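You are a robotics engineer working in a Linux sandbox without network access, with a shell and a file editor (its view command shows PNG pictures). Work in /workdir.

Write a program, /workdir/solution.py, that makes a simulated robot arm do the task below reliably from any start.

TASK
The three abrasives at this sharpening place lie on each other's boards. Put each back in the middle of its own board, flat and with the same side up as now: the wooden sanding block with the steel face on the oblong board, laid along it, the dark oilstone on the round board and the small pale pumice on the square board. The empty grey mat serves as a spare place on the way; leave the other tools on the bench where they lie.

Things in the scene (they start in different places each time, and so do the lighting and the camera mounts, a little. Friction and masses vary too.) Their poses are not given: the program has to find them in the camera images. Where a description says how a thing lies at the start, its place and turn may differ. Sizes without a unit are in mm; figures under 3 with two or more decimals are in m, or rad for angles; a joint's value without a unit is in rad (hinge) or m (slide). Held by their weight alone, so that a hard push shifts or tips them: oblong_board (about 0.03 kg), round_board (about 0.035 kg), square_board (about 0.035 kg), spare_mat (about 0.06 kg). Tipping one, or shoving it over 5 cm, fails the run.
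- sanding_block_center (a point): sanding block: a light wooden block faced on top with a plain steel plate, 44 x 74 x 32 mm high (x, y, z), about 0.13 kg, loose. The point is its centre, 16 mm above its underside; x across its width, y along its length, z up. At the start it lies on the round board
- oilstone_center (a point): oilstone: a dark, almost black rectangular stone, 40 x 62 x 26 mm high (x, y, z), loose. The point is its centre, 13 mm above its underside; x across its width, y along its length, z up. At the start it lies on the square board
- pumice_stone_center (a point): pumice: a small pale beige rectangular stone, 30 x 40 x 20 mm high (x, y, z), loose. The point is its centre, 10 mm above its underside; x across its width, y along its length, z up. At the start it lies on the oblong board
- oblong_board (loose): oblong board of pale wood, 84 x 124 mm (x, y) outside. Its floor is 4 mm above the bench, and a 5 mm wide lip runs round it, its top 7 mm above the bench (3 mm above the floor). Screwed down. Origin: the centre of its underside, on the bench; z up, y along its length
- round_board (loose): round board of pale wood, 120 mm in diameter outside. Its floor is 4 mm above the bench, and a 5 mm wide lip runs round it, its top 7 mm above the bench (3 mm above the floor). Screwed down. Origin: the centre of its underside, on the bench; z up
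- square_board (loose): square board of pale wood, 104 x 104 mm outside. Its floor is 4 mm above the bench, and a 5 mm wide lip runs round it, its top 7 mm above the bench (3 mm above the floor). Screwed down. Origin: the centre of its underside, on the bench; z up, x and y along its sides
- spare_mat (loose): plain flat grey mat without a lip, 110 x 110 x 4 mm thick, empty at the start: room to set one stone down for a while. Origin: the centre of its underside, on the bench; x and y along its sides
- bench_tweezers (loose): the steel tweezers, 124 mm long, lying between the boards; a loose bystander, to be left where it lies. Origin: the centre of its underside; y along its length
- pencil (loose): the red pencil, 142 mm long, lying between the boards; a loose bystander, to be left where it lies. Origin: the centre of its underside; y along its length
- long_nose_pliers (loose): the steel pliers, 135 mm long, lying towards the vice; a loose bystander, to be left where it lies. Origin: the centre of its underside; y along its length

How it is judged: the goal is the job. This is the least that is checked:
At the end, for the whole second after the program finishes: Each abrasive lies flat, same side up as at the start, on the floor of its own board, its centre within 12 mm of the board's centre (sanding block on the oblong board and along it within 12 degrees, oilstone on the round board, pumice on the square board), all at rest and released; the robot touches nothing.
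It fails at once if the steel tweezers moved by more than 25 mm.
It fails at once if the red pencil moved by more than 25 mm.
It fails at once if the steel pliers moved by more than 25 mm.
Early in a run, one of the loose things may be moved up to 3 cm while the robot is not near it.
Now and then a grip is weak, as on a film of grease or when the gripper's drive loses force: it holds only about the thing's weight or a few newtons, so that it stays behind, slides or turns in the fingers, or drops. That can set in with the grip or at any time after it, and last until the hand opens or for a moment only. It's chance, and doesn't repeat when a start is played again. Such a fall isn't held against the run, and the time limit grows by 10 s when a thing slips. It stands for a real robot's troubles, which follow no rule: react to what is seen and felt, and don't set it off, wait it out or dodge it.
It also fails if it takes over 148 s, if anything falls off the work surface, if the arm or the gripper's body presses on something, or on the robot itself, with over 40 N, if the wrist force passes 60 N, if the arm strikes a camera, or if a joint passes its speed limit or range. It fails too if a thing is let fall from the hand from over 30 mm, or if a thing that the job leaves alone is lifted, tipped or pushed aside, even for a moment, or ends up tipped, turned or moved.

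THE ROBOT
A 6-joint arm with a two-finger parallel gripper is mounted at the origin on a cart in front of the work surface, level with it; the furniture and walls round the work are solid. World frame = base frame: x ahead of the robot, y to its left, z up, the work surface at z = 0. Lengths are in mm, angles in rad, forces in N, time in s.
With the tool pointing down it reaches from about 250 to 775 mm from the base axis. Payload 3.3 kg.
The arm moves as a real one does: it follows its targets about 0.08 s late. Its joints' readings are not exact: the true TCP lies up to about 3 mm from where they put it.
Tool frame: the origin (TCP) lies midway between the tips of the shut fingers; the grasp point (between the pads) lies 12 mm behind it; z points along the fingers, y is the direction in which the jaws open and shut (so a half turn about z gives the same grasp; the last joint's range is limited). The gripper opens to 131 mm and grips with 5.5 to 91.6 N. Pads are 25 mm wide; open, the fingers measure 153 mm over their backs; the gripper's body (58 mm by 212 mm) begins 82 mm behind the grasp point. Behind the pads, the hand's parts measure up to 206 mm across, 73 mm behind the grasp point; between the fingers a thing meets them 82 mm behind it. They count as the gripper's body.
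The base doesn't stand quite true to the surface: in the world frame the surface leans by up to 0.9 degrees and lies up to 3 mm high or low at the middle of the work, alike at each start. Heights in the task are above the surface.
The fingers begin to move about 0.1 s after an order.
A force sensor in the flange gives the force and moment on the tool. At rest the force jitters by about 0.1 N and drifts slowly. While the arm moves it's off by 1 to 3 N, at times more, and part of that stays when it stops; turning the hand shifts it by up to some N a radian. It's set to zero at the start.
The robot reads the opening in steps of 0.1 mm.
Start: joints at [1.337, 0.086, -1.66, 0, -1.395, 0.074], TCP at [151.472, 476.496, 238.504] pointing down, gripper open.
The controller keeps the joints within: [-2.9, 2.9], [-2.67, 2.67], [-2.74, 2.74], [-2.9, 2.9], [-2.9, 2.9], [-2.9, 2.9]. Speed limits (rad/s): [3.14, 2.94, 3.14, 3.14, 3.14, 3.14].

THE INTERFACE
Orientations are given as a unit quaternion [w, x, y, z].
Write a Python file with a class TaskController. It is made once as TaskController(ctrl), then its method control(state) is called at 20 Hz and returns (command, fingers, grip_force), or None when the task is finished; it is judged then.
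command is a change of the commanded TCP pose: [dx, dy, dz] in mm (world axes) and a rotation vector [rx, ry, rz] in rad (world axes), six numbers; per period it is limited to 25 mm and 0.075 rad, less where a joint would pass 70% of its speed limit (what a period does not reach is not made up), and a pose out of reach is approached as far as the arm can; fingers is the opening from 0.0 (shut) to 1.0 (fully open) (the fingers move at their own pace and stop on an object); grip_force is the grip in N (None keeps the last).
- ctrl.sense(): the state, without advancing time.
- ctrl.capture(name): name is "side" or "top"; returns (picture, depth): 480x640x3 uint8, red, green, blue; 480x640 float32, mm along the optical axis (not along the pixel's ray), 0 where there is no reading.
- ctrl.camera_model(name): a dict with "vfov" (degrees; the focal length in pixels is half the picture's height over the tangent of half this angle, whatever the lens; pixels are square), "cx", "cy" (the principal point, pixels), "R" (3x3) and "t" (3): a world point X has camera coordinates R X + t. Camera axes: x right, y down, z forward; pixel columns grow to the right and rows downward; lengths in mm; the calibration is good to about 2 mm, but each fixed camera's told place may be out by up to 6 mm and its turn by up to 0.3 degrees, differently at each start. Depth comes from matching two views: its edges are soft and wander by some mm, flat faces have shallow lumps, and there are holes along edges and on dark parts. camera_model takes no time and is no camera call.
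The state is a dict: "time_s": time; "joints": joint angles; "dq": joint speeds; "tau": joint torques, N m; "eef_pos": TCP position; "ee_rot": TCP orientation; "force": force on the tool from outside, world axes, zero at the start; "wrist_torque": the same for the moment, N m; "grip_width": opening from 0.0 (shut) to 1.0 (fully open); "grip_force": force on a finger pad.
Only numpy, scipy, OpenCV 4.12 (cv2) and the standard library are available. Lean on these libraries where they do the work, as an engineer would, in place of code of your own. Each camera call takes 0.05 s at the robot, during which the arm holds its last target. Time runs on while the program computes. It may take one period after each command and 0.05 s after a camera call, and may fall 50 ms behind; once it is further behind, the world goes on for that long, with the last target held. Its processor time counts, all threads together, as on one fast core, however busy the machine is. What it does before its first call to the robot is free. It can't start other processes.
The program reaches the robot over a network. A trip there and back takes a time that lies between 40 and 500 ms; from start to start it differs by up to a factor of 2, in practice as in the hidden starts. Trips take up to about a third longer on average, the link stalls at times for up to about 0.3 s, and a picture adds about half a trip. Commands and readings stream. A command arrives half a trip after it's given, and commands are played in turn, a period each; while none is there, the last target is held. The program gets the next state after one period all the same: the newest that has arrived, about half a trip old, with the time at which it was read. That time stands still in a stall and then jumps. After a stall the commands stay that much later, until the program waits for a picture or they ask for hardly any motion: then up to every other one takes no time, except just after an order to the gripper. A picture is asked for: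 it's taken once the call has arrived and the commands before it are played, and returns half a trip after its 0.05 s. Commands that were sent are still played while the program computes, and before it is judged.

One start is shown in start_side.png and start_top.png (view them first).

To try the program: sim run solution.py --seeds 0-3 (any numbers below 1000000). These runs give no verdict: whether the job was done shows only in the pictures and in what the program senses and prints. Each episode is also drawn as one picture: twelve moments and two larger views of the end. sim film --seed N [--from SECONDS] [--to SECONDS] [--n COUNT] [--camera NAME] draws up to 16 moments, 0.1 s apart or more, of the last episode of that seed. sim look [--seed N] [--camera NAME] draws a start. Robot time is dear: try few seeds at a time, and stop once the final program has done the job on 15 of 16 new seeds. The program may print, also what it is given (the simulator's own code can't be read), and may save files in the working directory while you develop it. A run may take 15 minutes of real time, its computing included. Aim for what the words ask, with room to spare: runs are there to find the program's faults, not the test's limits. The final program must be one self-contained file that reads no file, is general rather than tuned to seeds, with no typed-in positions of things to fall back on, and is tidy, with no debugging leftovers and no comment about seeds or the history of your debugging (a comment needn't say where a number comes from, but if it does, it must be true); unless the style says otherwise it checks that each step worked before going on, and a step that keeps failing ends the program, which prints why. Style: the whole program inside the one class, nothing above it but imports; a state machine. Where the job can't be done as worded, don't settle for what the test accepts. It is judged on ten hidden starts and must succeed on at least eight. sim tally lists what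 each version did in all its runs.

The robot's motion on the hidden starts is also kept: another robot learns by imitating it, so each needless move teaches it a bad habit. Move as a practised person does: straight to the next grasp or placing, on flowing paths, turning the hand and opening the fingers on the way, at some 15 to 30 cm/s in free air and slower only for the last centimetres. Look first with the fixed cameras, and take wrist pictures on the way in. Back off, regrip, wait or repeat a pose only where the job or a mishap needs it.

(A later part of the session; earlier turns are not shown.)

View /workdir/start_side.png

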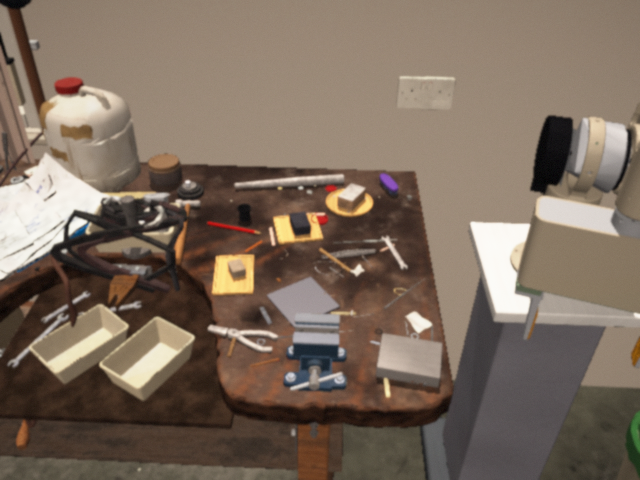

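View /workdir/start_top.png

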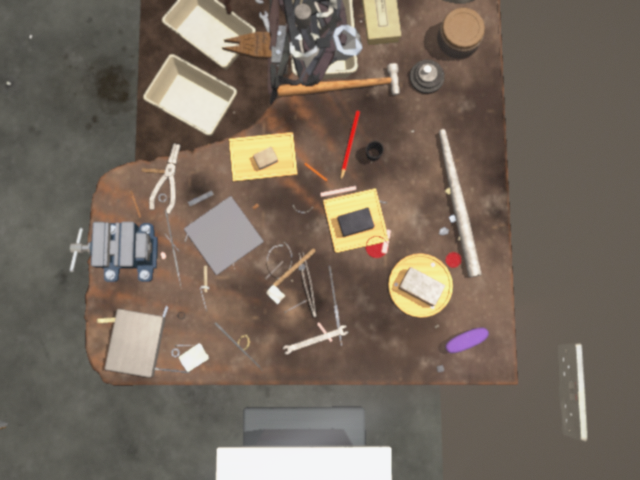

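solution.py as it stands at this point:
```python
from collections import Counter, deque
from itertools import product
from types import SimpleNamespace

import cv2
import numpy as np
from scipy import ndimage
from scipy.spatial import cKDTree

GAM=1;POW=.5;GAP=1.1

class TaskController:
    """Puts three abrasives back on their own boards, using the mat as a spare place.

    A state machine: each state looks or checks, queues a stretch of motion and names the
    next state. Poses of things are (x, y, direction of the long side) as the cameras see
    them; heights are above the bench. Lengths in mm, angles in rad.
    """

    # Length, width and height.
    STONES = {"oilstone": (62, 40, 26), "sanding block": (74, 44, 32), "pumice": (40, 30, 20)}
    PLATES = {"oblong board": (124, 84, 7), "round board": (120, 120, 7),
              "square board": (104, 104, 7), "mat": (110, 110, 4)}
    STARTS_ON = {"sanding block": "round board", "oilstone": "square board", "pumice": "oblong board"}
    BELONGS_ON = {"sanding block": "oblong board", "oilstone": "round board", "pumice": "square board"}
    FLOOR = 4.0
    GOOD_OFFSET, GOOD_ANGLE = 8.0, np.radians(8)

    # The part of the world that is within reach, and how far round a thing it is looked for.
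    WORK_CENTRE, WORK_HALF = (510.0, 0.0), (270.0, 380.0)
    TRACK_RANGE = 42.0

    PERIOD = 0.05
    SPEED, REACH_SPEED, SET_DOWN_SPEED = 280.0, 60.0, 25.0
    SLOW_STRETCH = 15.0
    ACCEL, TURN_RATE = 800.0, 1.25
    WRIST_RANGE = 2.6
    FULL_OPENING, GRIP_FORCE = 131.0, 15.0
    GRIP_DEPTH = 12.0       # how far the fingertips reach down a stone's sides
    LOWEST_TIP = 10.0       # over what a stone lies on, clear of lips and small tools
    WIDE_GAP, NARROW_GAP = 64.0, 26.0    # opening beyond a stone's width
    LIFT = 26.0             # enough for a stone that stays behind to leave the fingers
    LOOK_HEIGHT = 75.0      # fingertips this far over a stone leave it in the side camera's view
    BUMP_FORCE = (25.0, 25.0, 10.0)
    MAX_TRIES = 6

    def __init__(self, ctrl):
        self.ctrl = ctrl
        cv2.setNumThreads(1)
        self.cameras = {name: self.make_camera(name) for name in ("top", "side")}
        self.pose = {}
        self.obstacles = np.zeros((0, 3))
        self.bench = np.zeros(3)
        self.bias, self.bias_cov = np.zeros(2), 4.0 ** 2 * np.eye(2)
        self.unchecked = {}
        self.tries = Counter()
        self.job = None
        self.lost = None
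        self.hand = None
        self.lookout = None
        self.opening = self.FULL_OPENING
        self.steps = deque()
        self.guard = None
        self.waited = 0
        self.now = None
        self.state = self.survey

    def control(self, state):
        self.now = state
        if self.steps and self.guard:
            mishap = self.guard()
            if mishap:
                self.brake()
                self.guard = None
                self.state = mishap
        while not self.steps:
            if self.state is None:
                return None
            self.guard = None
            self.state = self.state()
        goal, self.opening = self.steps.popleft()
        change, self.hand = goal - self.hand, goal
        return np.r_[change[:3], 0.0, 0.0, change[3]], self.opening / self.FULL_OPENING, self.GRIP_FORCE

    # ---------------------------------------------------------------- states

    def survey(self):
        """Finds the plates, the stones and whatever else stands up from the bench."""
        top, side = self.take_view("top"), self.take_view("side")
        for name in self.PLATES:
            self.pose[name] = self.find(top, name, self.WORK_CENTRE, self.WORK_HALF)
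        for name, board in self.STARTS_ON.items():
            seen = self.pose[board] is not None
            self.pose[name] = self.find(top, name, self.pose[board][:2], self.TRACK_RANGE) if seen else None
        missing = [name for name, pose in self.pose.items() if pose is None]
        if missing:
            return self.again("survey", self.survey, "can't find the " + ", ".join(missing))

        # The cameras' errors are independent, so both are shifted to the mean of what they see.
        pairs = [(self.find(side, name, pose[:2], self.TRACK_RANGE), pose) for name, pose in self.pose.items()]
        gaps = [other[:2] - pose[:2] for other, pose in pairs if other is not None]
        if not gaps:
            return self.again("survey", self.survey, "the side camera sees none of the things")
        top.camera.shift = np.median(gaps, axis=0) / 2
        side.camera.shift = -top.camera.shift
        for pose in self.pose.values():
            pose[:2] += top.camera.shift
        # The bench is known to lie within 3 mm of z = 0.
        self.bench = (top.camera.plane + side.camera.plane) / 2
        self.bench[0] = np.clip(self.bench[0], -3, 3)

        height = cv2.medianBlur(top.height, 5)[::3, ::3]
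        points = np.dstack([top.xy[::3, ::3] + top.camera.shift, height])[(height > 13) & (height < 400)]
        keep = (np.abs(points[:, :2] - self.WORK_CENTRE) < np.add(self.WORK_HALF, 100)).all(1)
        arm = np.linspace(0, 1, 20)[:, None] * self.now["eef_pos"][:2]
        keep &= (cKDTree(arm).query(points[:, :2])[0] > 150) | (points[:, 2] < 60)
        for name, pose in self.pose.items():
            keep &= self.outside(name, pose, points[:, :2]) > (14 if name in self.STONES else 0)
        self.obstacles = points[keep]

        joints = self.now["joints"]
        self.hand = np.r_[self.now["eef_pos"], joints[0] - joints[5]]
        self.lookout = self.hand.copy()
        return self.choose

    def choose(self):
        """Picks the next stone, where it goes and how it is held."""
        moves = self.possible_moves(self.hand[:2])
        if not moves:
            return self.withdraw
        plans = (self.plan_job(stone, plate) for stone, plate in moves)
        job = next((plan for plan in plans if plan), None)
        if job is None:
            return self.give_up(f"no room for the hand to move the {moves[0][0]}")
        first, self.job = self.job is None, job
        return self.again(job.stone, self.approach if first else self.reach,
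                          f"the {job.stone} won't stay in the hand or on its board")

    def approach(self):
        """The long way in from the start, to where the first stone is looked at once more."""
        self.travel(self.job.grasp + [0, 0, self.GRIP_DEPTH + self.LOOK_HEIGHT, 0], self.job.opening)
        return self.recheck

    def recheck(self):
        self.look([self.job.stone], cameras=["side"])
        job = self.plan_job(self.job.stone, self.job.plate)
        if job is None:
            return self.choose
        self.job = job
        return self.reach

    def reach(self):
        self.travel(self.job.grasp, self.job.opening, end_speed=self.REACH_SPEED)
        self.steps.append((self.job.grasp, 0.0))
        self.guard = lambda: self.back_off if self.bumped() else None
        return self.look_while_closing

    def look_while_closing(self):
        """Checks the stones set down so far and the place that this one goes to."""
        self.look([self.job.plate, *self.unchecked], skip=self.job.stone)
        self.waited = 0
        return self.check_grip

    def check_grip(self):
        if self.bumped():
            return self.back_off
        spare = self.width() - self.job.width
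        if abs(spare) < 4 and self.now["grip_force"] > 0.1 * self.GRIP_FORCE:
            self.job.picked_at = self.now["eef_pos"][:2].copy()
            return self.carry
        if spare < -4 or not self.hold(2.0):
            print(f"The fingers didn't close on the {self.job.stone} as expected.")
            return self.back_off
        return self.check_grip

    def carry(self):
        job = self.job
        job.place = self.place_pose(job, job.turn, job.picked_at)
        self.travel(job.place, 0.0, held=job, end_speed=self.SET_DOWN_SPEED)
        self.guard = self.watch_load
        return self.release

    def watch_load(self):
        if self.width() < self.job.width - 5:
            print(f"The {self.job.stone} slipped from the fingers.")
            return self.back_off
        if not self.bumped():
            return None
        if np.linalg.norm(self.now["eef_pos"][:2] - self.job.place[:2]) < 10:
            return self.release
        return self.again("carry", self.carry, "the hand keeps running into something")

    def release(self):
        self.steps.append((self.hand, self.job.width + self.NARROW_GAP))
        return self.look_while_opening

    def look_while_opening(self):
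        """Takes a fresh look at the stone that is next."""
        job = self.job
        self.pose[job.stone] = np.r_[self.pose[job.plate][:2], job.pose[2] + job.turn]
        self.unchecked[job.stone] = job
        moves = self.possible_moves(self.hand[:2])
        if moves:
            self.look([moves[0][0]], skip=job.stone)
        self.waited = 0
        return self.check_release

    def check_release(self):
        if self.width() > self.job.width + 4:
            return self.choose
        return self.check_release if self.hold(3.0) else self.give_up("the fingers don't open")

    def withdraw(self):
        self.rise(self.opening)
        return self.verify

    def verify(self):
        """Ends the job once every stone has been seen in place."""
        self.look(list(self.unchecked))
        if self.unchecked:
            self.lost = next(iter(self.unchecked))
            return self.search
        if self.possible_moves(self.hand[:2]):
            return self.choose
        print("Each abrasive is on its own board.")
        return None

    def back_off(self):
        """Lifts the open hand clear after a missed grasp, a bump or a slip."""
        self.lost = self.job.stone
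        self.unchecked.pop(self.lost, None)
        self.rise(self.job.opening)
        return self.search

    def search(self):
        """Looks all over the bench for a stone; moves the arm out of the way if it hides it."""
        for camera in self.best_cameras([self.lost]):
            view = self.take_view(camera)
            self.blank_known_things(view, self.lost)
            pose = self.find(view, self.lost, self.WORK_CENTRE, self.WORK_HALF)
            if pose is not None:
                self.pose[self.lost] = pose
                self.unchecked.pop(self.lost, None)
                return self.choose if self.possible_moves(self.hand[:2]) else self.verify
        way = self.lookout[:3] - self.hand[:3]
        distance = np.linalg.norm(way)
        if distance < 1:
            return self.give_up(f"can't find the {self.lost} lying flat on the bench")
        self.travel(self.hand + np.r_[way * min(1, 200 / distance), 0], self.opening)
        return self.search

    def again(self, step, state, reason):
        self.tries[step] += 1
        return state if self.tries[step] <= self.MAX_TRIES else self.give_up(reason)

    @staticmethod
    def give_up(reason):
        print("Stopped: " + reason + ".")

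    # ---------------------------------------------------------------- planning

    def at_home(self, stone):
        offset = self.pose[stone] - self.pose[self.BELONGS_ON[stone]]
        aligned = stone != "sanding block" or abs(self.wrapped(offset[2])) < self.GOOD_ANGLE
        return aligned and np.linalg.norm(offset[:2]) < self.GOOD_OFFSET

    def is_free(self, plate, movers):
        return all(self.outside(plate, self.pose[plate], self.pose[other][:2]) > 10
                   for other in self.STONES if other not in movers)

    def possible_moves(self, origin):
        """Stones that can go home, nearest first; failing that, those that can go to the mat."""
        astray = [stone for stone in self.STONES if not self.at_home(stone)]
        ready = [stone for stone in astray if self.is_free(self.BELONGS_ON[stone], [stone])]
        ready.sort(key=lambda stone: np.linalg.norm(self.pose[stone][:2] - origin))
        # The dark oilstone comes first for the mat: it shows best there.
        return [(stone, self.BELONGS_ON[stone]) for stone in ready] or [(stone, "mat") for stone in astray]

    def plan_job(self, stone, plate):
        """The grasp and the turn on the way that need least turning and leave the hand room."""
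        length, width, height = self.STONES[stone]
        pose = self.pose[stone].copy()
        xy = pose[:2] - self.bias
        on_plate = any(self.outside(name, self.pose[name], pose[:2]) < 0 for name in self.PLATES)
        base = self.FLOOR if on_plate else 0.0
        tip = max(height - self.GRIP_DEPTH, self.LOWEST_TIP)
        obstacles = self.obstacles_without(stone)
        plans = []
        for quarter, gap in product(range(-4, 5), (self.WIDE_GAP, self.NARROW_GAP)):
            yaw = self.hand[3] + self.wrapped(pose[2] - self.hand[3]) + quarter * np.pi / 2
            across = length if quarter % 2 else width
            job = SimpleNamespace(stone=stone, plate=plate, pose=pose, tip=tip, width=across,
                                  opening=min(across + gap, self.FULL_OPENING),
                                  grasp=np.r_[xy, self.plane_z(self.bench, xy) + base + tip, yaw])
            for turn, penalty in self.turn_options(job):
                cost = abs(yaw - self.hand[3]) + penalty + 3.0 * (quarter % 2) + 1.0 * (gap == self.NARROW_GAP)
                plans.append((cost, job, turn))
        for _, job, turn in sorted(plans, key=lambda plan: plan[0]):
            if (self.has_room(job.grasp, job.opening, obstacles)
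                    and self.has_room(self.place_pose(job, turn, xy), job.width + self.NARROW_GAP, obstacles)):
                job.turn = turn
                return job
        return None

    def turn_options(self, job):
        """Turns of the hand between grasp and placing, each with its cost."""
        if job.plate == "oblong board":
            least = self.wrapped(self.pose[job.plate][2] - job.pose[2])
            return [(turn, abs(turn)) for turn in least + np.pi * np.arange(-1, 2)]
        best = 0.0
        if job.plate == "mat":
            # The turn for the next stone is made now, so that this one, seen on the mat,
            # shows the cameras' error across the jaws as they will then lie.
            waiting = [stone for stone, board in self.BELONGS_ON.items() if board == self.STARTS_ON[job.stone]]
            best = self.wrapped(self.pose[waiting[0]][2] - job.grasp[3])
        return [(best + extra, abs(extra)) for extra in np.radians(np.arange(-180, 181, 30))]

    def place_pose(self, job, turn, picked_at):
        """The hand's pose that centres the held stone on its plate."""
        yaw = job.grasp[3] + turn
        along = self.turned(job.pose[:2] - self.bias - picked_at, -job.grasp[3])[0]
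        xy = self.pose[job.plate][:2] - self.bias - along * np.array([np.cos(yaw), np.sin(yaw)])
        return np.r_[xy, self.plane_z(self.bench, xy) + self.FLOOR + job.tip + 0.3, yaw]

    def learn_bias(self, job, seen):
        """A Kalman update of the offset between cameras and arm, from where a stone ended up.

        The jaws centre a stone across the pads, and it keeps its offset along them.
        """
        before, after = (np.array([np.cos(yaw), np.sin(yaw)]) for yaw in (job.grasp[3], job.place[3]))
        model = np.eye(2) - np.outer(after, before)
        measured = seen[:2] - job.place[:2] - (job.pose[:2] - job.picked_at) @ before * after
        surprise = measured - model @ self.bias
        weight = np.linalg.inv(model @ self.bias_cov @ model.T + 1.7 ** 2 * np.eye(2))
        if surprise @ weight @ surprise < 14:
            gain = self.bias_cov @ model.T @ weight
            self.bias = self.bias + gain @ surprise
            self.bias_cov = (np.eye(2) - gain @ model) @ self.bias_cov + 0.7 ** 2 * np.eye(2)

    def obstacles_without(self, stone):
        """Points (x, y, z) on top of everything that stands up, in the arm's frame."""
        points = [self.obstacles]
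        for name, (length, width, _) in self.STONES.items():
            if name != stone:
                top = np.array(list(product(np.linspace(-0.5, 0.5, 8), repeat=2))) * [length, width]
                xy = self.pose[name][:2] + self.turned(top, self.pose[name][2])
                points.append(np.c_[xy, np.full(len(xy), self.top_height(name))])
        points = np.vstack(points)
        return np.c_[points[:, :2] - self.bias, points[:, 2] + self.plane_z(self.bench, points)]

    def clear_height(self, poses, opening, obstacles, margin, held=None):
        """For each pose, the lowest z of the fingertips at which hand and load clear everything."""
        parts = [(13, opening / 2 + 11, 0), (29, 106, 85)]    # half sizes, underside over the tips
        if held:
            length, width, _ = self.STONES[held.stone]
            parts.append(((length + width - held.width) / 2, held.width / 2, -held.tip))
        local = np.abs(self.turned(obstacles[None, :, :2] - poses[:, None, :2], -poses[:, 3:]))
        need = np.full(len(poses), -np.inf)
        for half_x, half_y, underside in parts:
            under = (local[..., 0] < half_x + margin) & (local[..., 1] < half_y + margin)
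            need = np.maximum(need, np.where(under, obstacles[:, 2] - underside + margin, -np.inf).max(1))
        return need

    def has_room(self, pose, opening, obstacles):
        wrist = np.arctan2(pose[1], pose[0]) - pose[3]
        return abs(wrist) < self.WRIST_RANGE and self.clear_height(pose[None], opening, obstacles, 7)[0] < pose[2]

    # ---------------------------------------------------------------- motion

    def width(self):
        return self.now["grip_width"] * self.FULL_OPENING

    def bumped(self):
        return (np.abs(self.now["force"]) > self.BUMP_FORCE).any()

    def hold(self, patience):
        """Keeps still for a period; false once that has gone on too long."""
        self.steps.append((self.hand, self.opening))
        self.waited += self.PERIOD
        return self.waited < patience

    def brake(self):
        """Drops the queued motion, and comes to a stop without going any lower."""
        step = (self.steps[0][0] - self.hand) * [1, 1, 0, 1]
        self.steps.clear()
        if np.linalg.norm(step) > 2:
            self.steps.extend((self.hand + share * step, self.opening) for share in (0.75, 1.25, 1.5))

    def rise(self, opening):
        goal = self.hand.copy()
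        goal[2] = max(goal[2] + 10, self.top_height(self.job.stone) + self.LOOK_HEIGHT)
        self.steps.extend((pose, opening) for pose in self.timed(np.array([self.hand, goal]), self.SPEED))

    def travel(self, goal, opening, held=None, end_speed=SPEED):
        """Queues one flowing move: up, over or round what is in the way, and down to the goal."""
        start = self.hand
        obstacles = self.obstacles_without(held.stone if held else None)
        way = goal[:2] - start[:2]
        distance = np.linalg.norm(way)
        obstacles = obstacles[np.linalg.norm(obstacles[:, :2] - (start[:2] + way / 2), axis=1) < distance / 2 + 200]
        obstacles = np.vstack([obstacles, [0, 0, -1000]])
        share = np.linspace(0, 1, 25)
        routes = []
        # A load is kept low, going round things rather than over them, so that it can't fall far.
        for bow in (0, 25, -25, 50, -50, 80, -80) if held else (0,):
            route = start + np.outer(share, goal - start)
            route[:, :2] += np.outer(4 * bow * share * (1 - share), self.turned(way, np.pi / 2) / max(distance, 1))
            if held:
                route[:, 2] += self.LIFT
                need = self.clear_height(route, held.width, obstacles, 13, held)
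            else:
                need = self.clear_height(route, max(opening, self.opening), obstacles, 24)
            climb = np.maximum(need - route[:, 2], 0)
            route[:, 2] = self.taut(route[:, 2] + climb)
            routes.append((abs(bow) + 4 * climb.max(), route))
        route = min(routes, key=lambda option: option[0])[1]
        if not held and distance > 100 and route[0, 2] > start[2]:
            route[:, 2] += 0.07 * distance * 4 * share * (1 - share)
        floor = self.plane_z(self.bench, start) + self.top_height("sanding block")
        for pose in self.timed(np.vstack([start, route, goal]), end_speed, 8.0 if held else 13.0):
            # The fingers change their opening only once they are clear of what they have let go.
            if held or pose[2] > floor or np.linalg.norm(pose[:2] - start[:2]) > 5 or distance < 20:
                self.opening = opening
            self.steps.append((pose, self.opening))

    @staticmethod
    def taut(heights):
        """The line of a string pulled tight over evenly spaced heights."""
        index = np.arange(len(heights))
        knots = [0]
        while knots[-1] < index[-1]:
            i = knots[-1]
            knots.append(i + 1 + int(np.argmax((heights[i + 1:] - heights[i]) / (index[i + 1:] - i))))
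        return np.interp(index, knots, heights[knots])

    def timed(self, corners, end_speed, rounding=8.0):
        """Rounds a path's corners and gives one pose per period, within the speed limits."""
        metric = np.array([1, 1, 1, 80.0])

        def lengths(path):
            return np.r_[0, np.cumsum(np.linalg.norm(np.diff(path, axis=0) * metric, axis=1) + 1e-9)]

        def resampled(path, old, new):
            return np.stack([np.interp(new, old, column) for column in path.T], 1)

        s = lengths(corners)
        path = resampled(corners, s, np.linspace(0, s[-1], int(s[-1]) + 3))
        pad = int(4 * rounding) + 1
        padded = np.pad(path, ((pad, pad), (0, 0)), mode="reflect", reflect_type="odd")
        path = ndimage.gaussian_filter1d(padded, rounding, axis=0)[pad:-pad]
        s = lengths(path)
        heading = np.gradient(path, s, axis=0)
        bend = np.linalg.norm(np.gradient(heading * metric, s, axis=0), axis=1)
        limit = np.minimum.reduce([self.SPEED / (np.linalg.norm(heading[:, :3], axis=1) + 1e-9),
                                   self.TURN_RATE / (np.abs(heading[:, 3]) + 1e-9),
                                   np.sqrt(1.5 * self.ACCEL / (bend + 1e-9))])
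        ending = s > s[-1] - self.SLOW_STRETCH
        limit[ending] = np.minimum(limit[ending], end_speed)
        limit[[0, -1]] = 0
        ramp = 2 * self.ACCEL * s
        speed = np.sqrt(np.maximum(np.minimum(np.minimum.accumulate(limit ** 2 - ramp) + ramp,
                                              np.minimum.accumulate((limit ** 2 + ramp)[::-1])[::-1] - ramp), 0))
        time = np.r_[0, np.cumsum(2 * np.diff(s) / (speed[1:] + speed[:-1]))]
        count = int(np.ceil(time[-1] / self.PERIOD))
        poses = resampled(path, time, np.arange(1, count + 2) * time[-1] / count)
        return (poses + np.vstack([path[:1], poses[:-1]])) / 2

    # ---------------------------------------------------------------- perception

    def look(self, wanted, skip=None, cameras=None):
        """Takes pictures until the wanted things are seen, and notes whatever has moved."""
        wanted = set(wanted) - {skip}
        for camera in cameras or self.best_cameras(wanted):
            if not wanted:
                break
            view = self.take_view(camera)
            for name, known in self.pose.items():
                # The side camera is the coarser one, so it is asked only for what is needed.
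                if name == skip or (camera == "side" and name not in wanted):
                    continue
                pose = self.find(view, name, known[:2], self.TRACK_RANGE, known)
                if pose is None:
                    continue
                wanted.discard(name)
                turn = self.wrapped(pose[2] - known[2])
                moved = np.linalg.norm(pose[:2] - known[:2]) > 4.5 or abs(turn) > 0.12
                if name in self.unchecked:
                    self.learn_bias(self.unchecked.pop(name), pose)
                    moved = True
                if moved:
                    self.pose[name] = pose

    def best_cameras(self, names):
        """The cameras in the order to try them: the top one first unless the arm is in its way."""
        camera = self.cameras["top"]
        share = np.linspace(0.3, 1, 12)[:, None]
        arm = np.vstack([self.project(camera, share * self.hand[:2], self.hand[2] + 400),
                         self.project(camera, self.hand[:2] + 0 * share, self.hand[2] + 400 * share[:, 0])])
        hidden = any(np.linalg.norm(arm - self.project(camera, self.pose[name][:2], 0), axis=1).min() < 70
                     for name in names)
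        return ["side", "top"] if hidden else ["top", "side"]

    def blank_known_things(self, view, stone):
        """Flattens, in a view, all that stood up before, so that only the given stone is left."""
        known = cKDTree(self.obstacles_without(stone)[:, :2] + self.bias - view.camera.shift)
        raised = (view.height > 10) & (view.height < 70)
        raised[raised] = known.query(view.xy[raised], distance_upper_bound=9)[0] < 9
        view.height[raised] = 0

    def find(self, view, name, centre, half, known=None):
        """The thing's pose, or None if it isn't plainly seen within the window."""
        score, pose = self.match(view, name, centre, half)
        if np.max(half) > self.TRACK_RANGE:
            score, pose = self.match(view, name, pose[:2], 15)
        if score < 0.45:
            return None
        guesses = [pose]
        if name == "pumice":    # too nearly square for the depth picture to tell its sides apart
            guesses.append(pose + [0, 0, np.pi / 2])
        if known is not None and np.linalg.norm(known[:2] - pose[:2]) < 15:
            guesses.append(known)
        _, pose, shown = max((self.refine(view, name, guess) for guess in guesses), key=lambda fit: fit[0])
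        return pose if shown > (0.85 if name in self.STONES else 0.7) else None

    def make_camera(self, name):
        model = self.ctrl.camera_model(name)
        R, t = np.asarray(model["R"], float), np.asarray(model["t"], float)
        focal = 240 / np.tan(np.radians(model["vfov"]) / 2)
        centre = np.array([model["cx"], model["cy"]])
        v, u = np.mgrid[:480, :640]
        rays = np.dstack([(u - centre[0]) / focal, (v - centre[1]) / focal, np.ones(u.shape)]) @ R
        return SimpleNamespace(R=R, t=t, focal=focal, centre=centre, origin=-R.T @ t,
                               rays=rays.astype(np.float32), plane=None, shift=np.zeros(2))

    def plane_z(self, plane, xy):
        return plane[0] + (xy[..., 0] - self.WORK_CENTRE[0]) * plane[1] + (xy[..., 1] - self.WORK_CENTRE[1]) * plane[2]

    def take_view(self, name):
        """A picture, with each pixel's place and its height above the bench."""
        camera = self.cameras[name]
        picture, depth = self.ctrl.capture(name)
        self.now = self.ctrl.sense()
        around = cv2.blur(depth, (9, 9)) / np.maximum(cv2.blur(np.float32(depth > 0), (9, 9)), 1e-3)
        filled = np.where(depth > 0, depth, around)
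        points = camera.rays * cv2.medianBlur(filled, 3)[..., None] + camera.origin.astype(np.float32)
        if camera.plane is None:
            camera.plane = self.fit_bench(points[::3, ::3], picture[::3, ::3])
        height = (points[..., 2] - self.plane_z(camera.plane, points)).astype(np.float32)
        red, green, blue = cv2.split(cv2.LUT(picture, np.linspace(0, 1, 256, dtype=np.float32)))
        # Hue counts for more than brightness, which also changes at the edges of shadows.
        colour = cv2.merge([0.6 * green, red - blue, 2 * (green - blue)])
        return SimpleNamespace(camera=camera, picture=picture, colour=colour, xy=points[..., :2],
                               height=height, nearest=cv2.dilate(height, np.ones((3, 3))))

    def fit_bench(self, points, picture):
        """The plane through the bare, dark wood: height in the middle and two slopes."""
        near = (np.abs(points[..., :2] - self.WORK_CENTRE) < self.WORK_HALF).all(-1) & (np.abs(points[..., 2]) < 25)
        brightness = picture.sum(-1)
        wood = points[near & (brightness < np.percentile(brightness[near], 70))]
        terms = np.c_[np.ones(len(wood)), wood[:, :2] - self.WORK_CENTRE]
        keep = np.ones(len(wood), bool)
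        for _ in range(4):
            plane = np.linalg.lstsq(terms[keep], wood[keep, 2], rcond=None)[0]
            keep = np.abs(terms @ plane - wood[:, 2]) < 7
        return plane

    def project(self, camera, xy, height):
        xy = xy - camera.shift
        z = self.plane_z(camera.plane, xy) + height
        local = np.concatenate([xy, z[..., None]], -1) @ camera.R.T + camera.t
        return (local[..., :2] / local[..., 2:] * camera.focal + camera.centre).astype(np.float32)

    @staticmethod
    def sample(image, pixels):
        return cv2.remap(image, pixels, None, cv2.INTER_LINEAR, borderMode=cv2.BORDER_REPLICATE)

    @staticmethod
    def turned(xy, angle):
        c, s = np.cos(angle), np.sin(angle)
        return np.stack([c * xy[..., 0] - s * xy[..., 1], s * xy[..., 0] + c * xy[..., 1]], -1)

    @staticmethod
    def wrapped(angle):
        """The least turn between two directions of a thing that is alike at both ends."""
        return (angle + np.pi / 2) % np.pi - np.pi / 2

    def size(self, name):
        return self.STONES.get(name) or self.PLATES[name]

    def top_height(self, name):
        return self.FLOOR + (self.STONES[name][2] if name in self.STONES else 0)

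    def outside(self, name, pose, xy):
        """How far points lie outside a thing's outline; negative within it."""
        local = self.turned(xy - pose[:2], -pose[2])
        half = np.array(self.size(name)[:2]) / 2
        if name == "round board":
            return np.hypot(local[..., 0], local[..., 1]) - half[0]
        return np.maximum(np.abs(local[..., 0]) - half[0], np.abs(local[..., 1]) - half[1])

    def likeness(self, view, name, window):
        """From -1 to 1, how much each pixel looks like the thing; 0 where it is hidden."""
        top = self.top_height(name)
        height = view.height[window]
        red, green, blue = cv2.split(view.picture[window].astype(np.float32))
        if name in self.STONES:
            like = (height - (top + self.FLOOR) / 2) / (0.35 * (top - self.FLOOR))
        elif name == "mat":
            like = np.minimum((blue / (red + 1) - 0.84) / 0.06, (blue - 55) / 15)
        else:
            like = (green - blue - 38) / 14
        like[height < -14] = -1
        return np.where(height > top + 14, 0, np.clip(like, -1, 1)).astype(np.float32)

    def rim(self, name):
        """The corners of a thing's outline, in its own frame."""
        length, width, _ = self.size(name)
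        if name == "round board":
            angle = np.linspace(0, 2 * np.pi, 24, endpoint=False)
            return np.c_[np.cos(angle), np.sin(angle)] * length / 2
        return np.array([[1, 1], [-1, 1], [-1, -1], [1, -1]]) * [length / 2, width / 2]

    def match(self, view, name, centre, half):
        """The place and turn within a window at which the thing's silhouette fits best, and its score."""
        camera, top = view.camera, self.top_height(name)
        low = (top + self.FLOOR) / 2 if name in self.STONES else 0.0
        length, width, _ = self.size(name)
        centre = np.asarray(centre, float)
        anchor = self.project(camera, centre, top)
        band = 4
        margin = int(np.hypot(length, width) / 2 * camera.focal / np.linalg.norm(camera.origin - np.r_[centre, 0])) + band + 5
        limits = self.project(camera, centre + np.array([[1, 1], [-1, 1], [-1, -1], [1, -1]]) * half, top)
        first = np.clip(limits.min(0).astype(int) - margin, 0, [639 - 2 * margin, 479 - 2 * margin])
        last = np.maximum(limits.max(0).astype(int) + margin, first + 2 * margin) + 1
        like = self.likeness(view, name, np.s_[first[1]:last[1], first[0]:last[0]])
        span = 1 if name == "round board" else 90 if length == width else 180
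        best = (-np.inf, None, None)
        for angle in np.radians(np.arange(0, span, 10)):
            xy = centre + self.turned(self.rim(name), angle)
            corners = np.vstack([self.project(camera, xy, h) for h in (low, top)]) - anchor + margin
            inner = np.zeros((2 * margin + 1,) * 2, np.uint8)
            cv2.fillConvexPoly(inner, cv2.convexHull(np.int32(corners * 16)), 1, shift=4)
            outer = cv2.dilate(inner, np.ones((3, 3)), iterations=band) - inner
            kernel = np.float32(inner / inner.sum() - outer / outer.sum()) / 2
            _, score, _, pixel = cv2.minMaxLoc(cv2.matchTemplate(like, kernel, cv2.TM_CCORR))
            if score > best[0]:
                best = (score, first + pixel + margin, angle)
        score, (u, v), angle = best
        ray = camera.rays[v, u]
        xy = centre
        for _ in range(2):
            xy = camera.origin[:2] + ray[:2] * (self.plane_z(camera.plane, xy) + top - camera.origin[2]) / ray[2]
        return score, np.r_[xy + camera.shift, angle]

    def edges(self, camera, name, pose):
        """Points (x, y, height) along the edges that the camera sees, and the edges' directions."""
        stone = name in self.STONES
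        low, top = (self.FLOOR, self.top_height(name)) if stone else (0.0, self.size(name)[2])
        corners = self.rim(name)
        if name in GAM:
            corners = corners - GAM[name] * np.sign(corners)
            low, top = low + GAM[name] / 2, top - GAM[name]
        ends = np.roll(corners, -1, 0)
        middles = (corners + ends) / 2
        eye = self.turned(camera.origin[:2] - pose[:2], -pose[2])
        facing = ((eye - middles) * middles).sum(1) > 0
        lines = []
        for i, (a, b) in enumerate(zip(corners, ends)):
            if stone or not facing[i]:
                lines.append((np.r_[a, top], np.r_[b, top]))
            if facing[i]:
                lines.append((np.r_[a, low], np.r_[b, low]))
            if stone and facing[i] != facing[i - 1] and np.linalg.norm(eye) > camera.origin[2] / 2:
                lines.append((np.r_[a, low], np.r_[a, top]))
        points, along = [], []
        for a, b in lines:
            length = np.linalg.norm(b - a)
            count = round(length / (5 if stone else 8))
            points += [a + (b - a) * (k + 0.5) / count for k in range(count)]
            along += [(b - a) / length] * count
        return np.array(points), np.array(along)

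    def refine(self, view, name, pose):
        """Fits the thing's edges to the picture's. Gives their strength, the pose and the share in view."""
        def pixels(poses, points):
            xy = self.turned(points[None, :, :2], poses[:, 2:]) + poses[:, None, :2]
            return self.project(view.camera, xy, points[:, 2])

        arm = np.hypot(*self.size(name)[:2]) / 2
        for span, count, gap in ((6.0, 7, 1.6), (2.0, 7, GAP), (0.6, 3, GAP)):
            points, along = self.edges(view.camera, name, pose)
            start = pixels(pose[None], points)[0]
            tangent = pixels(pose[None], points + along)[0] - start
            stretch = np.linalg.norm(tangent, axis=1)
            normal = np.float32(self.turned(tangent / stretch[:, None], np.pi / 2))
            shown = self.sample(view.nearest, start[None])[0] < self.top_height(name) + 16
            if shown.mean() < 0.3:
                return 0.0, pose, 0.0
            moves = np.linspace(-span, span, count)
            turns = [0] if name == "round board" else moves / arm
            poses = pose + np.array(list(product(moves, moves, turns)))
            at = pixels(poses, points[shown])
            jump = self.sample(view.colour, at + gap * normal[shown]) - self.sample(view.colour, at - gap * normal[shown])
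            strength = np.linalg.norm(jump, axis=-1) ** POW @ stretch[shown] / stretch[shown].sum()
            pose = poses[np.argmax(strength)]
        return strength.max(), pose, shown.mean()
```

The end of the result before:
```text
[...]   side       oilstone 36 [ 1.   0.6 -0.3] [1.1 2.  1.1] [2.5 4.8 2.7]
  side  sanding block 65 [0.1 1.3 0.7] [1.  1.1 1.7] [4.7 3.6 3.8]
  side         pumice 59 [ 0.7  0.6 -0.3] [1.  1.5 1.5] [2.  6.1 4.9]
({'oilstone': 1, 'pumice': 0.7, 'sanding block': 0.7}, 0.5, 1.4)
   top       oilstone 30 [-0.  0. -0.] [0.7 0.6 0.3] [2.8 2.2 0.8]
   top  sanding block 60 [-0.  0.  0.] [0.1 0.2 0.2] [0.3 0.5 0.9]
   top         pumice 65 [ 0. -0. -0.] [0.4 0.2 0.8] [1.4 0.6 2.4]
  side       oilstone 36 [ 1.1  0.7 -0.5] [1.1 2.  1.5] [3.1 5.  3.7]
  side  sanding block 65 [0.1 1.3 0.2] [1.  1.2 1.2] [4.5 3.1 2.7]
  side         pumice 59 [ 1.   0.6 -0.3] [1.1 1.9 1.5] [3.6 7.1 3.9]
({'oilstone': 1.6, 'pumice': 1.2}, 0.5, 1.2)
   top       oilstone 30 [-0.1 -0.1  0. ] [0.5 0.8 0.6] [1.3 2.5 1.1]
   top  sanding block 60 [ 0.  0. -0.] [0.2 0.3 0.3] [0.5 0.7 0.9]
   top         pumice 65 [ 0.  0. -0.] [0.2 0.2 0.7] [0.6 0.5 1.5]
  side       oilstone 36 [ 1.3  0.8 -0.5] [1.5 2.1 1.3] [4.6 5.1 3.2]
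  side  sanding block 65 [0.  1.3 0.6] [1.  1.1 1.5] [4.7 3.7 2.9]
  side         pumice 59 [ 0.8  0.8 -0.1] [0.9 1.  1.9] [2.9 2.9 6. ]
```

```bash
cd /workdir; python3 - <<'E'
s=open('solution.py').read()
def R(a,b):
    global s
    assert s.count(a)==1,(s.count(a),a)
    s=s.replace(a,b)
R("\nGAM=1;POW=.5;GAP=1.1\n\n","\n\n")
R("cv2.split(cv2.LUT(picture, np.linspace(0, 1, 256, dtype=np.float32)))","cv2.split(picture.astype(np.float32))")
R("np.linalg.norm(jump, axis=-1) ** POW","np.sqrt(np.linalg.norm(jump, axis=-1))")
R("(2.0, 7, GAP), (0.6, 3, GAP)","(2.0, 7, 1.2), (0.6, 3, 1.2)")
R("""        if name in GAM:
            corners = corners - GAM[name] * np.sign(corners)
            low, top = low + GAM[name] / 2, top - GAM[name]
""","""        if stone:    # in the pictures a stone looks slightly smaller than it is
            corners, low, top = corners - 0.8 * np.sign(corners), low + 0.4, top - 0.8
""")
R("job.tip + 0.3, yaw]","job.tip + self.SET_DOWN_GAP, yaw]")
R("    LIFT = ","    SET_DOWN_GAP = 1.8      # covers the error in the bench's height, since the arm is stiff\n    LIFT = ")
R("    BUMP_FORCE = (25.0, 25.0, 10.0)\n","    TOUCH_FORCE, BUMP_FORCE = 8.0, 20.0\n")
R("""(np.abs(self.now["force"]) > self.BUMP_FORCE).any()""","""np.abs(self.now["force"]).max() > self.BUMP_FORCE""")
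R("131.0, 15.0","131.0, 12.0")
R("def learn_bias(self, job, seen):","def learn_bias(self, job, seen, noise):")
R("1.7 ** 2 * np.eye(2))","noise ** 2 * np.eye(2))")
R("self.learn_bias(self.unchecked.pop(name), pose)","self.learn_bias(self.unchecked.pop(name), pose, self.CAMERA_NOISE[camera])")
R("    TRACK_RANGE = 42.0\n","    TRACK_RANGE = 42.0\n    CAMERA_NOISE = {\"top\": 1.5, \"side\": 2.3}\n")
R("""        wanted = set(wanted) - {skip}
""","""        wanted = set(wanted) - {skip}
        beneath = {job.plate for job in self.unchecked.values()}
""")
R('name not in wanted):','name not in wanted | beneath):')
i=s.index("    def check_grip");j=s.index("    def release(")
s=s[:i]+'''    def check_grip(self):
        spare = self.width() - self.job.width
        if self.bumped() or spare < -4:
            print(f"The fingers missed the {self.job.stone}.")
            return self.back_off
        if spare < 4 and self.now["grip_force"] > 0.4 * self.GRIP_FORCE:
            if np.linalg.norm(self.now["eef_pos"] - self.hand[:3]) > 4:
                self.hand = np.r_[self.now["eef_pos"], self.hand[3]]
            self.job.picked_at = self.now["eef_pos"][:2].copy()
            return self.carry
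        if self.hold(1.0):
            return self.check_grip
        print(f"No firm grip on the {self.job.stone}.")
        return self.back_off

    def carry(self):
        job = self.job
        job.place = self.place_pose(job, job.turn, job.picked_at)
        self.travel(job.place, 0.0, held=job, end_speed=self.SET_DOWN_SPEED)
        self.guard = self.watch_load
        return self.release

    def watch_load(self):
        if self.width() < self.job.width - 5:
            print(f"The {self.job.stone} slipped from the fingers.")
            return self.back_off
        arrived = np.linalg.norm(self.now["eef_pos"][:2] - self.job.place[:2]) < 5
        if arrived and self.now["force"][2] > self.TOUCH_FORCE and self.hand[2] < self.job.place[2] + self.SLOW_STRETCH:
            return self.release
        return self.lift_clear if self.bumped() else None

    def lift_clear(self):
        self.move_up(self.hand[2] + self.LIFT, 0.0)
        return self.again("carry", self.carry, "the hand keeps running into something")

'''+s[j:]
i=s.index("    def rise(");j=s.index("    def travel(")
s=s[:i]+'''    def move_up(self, z, opening):
        goal = np.r_[self.hand[:2], max(z, self.hand[2] + 10), self.hand[3]]
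        self.steps.extend((pose, opening) for pose in self.timed(np.array([self.hand, goal]), self.SPEED))

'''+s[j:]
R("self.rise(self.opening)","self.move_up(self.top_height(self.job.stone) + self.LOOK_HEIGHT, self.opening)")
R("self.rise(self.job.opening)","self.move_up(self.top_height(self.lost) + self.LOOK_HEIGHT, self.job.opening)")
open('solution.py','w').write(s)
E
cat > itail.py <<'E'

B2=TaskController
class TaskController(B2):
    def carry(s):
        r=B2.carry(s)
        if not hasattr(s,'dr'): s.dr=set(); s.rng=np.random.default_rng(s.id)
        key=(s.job.stone,s.job.plate)
        if key not in s.dr:
            s.dr.add(key);n=len(s.steps);k=int(s.rng.uniform(8,max(9,n-24)))
            for i in range(k,k+3): s.steps[i]=(s.steps[i][0],s.job.width+6)
            print('inject',key,k,n,s.steps[k][0])
        return r
    def search(s):
        r=B2.search(s);print(' search',round(s.now['time_s'],1),s.lost,s.pose[s.lost],r and r.__name__);return r
E
cat > jtail.py <<'E'

B2=TaskController
class TaskController(B2):
    SET_DOWN_GAP=-8
E
cat solution.py devtail.py itail.py > inj.py; cat solution.py devtail.py jtail.py > inj2.py; sim run inj.py --seeds 12-17| grep -v drawn; sim run inj2.py --seeds 18-19| grep -v drawn
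```

```text
seed 12: ran (45.91 s, 3.77 s of it while the program computed)
  peaks (forces smoothed over 0.04 s; joint_speed as a share of its limit): {'wrist_N': 3.7, 'joint_speed': 0.43}
  printed:
    inject ('oilstone', 'mat') 9 37 [ 599.1 -181.5   45.     1.5]
    The oilstone slipped from the fingers.
     search 9.0 oilstone [ 591.  -176.9    1.5] choose
    15.7 ['top'] square board MOVED [-6.1  3.2 -1.5] oilstone [1.2 3.5 0.2] bias [-0.7  3.5]
    inject ('pumice', 'square board') 13 47 [584.7  29.6  41.9   2.5]
    The pumice slipped from the fingers.
     search 18.3 pumice [592.9  10.1   2.5] choose
    25.7 ['top'] pumice [1.3 1.4 2.9] bias [0.2 3.6]
    inject ('sanding block', 'oblong board') 10 39 [445.9 146.2  54.1   2. ]
    The sanding block slipped from the fingers.
     search 28.3 sanding block [488.5 163.6   1.6] choose
    35.5 ['top'] sanding block [ 1.3 -1.3  0.9] bias [0.9 2.5]
    inject ('oilstone', 'round board') 19 50 [445.1 -12.2  48.    2.1]
    The oilstone slipped from the fingers.
     search 37.6 oilstone [ 487.  -178.     2.1] choose
    43.4 ['side'] oilstone [0.6 3.6 1.4] bias [1.2 3.3]
    Each abrasive is on its own board.
    id 9027 pics 20 tries {'oilstone': 4, 'pumice': 2, 'sanding block': 2} shift [ 1.  -2.4] bench [ 2.3 -1.3  0.3]
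      END sanding block ['1.9mm 0.4deg', '2.5mm 0.8deg']  END oilstone ['-', '3.2mm']  END pumice ['1.5mm', '5.4mm']
seed 13: ran (48.53 s, 3.91 s of it while the program computed)
  peaks (forces smoothed over 0.04 s; joint_speed as a share of its limit): {'wrist_N': 3.48, 'joint_speed': 0.33}
  printed:
    inject ('oilstone', 'mat') 10 43 [638.1  51.8  45.6   1.2]
    The oilstone slipped from the fingers.
     search 9.0 oilstone [621.8  63.3   1.2] choose
    16.2 ['top'] oilstone [0.9 0.6 0.7] bias [0.4 0.8]
    inject ('pumice', 'square board') 17 43 [581.1  92.1  43.2   1.8]
    The pumice slipped from the fingers.
     search 19.4 pumice [441.2 126.4   1.8] search
     search 21.0 pumice [612.3 107.5   1.9] choose
    27.9 ['top'] pumice [ 3.1 -3.   0.8] bias [1.3 1.9]
    inject ('sanding block', 'oblong board') 23 52 [524.8  27.   54.2   1.6]
    The sanding block slipped from the fingers.
     search 29.9 sanding block [ 596.6 -186.7    1.1] choose
    37.6 ['top', 'side'] sanding block [ 1.3  0.  -1.8] bias [1.5 2.1]
    inject ('oilstone', 'round board') 12 40 [495.5 -86.6  47.6   1.8]
    The oilstone slipped from the fingers.
     search 40.1 oilstone [535.6 -94.4   1.9] choose
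    45.7 ['side'] oilstone [ 1.4  1.9 -3.9] bias [1.9 2.7]
    Each abrasive is on its own board.
    id 27502 pics 25 tries {'oilstone': 4, 'pumice': 2, 'sanding block': 2} shift [-3.5 -1.8] bench [ 3.  -1.5  0.3]
      END sanding block ['2.4mm -1.3deg', '1.8mm -2.7deg']  END oilstone ['-', '1.9mm']  END pumice ['4.4mm', '3.0mm']
seed 14: ran (44.38 s, 4.05 s of it while the program computed)
  peaks (forces smoothed over 0.04 s; joint_speed as a share of its limit): {'wrist_N': 3.3, 'joint_speed': 0.56}
  printed:
    inject ('oilstone', 'mat') 12 52 [452.8  78.   48.1   0.3]
    The oilstone slipped from the fingers.
     search 8.9 oilstone [467.9  69.9   0.2] choose
    11.3 ['top'] oilstone MOVED [-2.7 -6.7  4.1] bias [0. 0.]
    inject ('pumice', 'square board') 8 48 [ 424.  -158.3   45.7   -0.4]
    The pumice slipped from the fingers.
     search 14.4 pumice [ 915.8 -283.5    1.4] choose
    inject ('sanding block', 'oblong board') 24 50 [ 505.3 -136.5   54.7   -1.2]
    The sanding block slipped from the fingers.
     search 20.3 sanding block [ 492.5 -147.7    1.9] choose
    28.3 ['side', 'top'] sanding block [ 8.  -8.  -0.9] bias [0. 0.]
    inject ('oilstone', 'round board') 8 32 [487.7  70.7  44.9   0.3]
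    The oilstone slipped from the fingers.
     search 30.9 oilstone [491.5  67.7   0.3] choose
    38.8 ['side', 'top'] oilstone [0.  4.7 7.2] bias [-0.9  3.2]
    41.4 ['top', 'side'] pumice MOVED [-54.4  42.3  24.4] bias [-0.9  3.2]
    Stopped: no room for the hand to move the pumice.
    id 27205 pics 25 tries {'oilstone': 3, 'pumice': 1, 'sanding block': 3} shift [ 3.9 -2.8] bench [ 3.  -1.5  0.1]
      END sanding block ['-', '-']  END oilstone ['3.3mm', '6.6mm']  END pumice ['599.4mm', '597.8mm']
seed 15: ran (42.26 s, 2.81 s of it while the program computed)
  peaks (forces smoothed over 0.04 s; joint_speed as a share of its limit): {'wrist_N': 5.06, 'joint_speed': 0.35}
  printed:
    inject ('oilstone', 'mat') 18 47 [681.7 -27.9  45.3   1.6]
    The oilstone slipped from the fingers.
     search 9.5 oilstone [685.4 -59.6   1.4] choose
    inject ('pumice', 'square board') 15 43 [611.8  -4.1  42.3   1. ]
    The pumice slipped from the fingers.
     search 14.2 pumice [630.8  17.    0.9] choose
    20.6 ['top'] pumice [-4.7  4.   3.1] bias [-4.3  3.3]
    inject ('sanding block', 'oblong board') 12 40 [486.  -12.2  54.    1.6]
    The sanding block slipped from the fingers.
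     search 23.8 sanding block [504.9 -31.5   1.6] choose
    30.4 ['side'] sanding block [1.3 0.  0.9] bias [-3.5  3.7]
    inject ('oilstone', 'round board') 9 44 [656.7 -49.1  41.5   1.4]
    The oilstone slipped from the fingers.
     search 33.1 oilstone [645.4 -47.1   1.4] choose
    39.5 ['side'] oilstone [1.3 0.8 1. ] bias [-3.   4.1]
    Each abrasive is on its own board.
    id 20845 pics 19 tries {'oilstone': 3, 'pumice': 2, 'sanding block': 2} shift [-1.4  0.3] bench [ 3.  -1.5  0.3]
      END sanding block ['0.8mm 2.1deg', '4.4mm 3.2deg']  END oilstone ['-', '2.4mm']  END pumice ['6.3mm', '7.1mm']
seed 16: ran (36.97 s, 2.53 s of it while the program computed)
  peaks (forces smoothed over 0.04 s; joint_speed as a share of its limit): {'wrist_N': 3.61, 'joint_speed': 0.4}
  printed:
    inject ('oilstone', 'mat') 9 38 [458.3   2.1  48.    1.4]
    The oilstone slipped from the fingers.
     search 7.7 oilstone [464.1  -4.4   1.4] choose
    15.0 ['side', 'top'] oilstone [-0.1  1.4  1.2] bias [-0.3  0.1]
    inject ('pumice', 'square board') 9 39 [607.   25.1  42.2   1.6]
    The pumice slipped from the fingers.
     search 17.3 pumice [574.8  12.    3. ] choose
    No firm grip on the pumice.
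     search 21.8 pumice [570.5   3.1   3.2] choose
    No firm grip on the pumice.
     search 25.7 pumice [568.6  -1.1   1.4] choose
    The fingers missed the pumice.
     search 29.1 pumice [577.6   2.    1.5] choose
    The fingers missed the pumice.
     search 31.9 pumice [583.    3.9   1.6] choose
    The fingers missed the pumice.
     search 34.6 pumice [586.3   3.9   1.6] choose
    Stopped: the pumice won't stay in the hand or on its board.
    id 11835 pics 22 tries {'oilstone': 2, 'pumice': 7} shift [ 3.7 -0. ] bench [ 3.  -1.2  0. ]
      END sanding block ['-', '-']  END oilstone ['179.3mm', '-']  END pumice ['-', '146.2mm']
seed 17: ran (41.91 s, 2.84 s of it while the program computed)
  peaks (forces smoothed over 0.04 s; joint_speed as a share of its limit): {'wrist_N': 3.85, 'joint_speed': 0.56}
  printed:
    inject ('oilstone', 'mat') 15 49 [511.7  51.6  47.7   1.4]
    The oilstone slipped from the fingers.
     search 8.2 oilstone [523.3  27.2   1.5] choose
    inject ('pumice', 'square board') 9 45 [448.  -95.2  43.9  -0.8]
    The pumice slipped from the fingers.
     search 14.1 pumice [448.8 -88.5   2.5] choose
    21.1 ['side'] pumice [-1.6  2.7  5.3] bias [0.5 0.6]
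    inject ('sanding block', 'oblong board') 22 50 [522.3 -28.9  66.1  -1.4]
    The sanding block slipped from the fingers.
     search 24.6 sanding block [499.8 -67.5   1.7] choose
    31.8 ['side', 'top'] sanding block [-0.3 -7.9  1.6] bias [0.5 0.6]
    inject ('oilstone', 'round board') 8 37 [541.6  42.8  43.5  -1.7]
    The oilstone slipped from the fingers.
     search 34.1 oilstone [570.   58.7   1.4] choose
    39.2 ['side'] oilstone [-4.7 -4.   3.1] bias [-2.2  2.1]
    Each abrasive is on its own board.
    id 24207 pics 20 tries {'oilstone': 3, 'pumice': 2, 'sanding block': 2} shift [ 1.5 -4. ] bench [ 3.  -1.3  0.2]
      END sanding block ['9.2mm -0.7deg', '8.6mm -0.8deg']  END oilstone ['-', '5.2mm']  END pumice ['-', '2.6mm']
6 run
seed 18: ran (29.63 s, 2.42 s of it while the program computed)
  peaks (forces smoothed over 0.04 s; joint_speed as a share of its limit): {'wrist_N': 28.29, 'joint_speed': 0.28}
  printed:
    10.9 ['top'] oilstone [ 4.7 -1.3  1. ] bias [3.9 0.7]
    17.7 ['top'] pumice [-1.5 -2.2  0.7] bias [2.9 0.5]
    23.0 ['top'] sanding block [3.4 1.8 0.1] bias [4.  2.6]
    27.1 ['side'] oilstone [ 2.5  2.3 -0.2] bias [4.7 2.6]
    Each abrasive is on its own board.
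    id 28182 pics 12 tries {'oilstone': 2, 'pumice': 1, 'sanding block': 2} shift [-0.5 -2.6] bench [-1.  -1.4  0.7]
      END sanding block ['2.9mm 0.1deg', '4.3mm 0.6deg']  END oilstone ['-', '-']  END pumice ['1.5mm', '1.0mm']
seed 19: ran (28.77 s, 2.16 s of it while the program computed)
  peaks (forces smoothed over 0.04 s; joint_speed as a share of its limit): {'wrist_N': 26.31, 'joint_speed': 0.33}
  printed:
    11.4 ['top'] oilstone [10.7 -0.1  1.2] bias [7.6 3.7]
    16.8 ['top'] pumice [0.7 2.9 2.4] bias [8.3 4.4]
    22.5 ['side'] sanding block [1.5 0.1 0.4] bias [8.7 3.9]
    26.4 ['side'] oilstone [ 3.3  0.2 -0.7] bias [9.3 4.7]
    Each abrasive is on its own board.
    id 19766 pics 11 tries {'oilstone': 2, 'pumice': 1, 'sanding block': 1} shift [ 2.  -3.1] bench [ 0.9 -1.3  0.4]
      END sanding block ['0.7mm 1.3deg', '1.9mm 0.4deg']  END oilstone ['-', '-']  END pumice ['3.6mm', '4.9mm']
2 run
```

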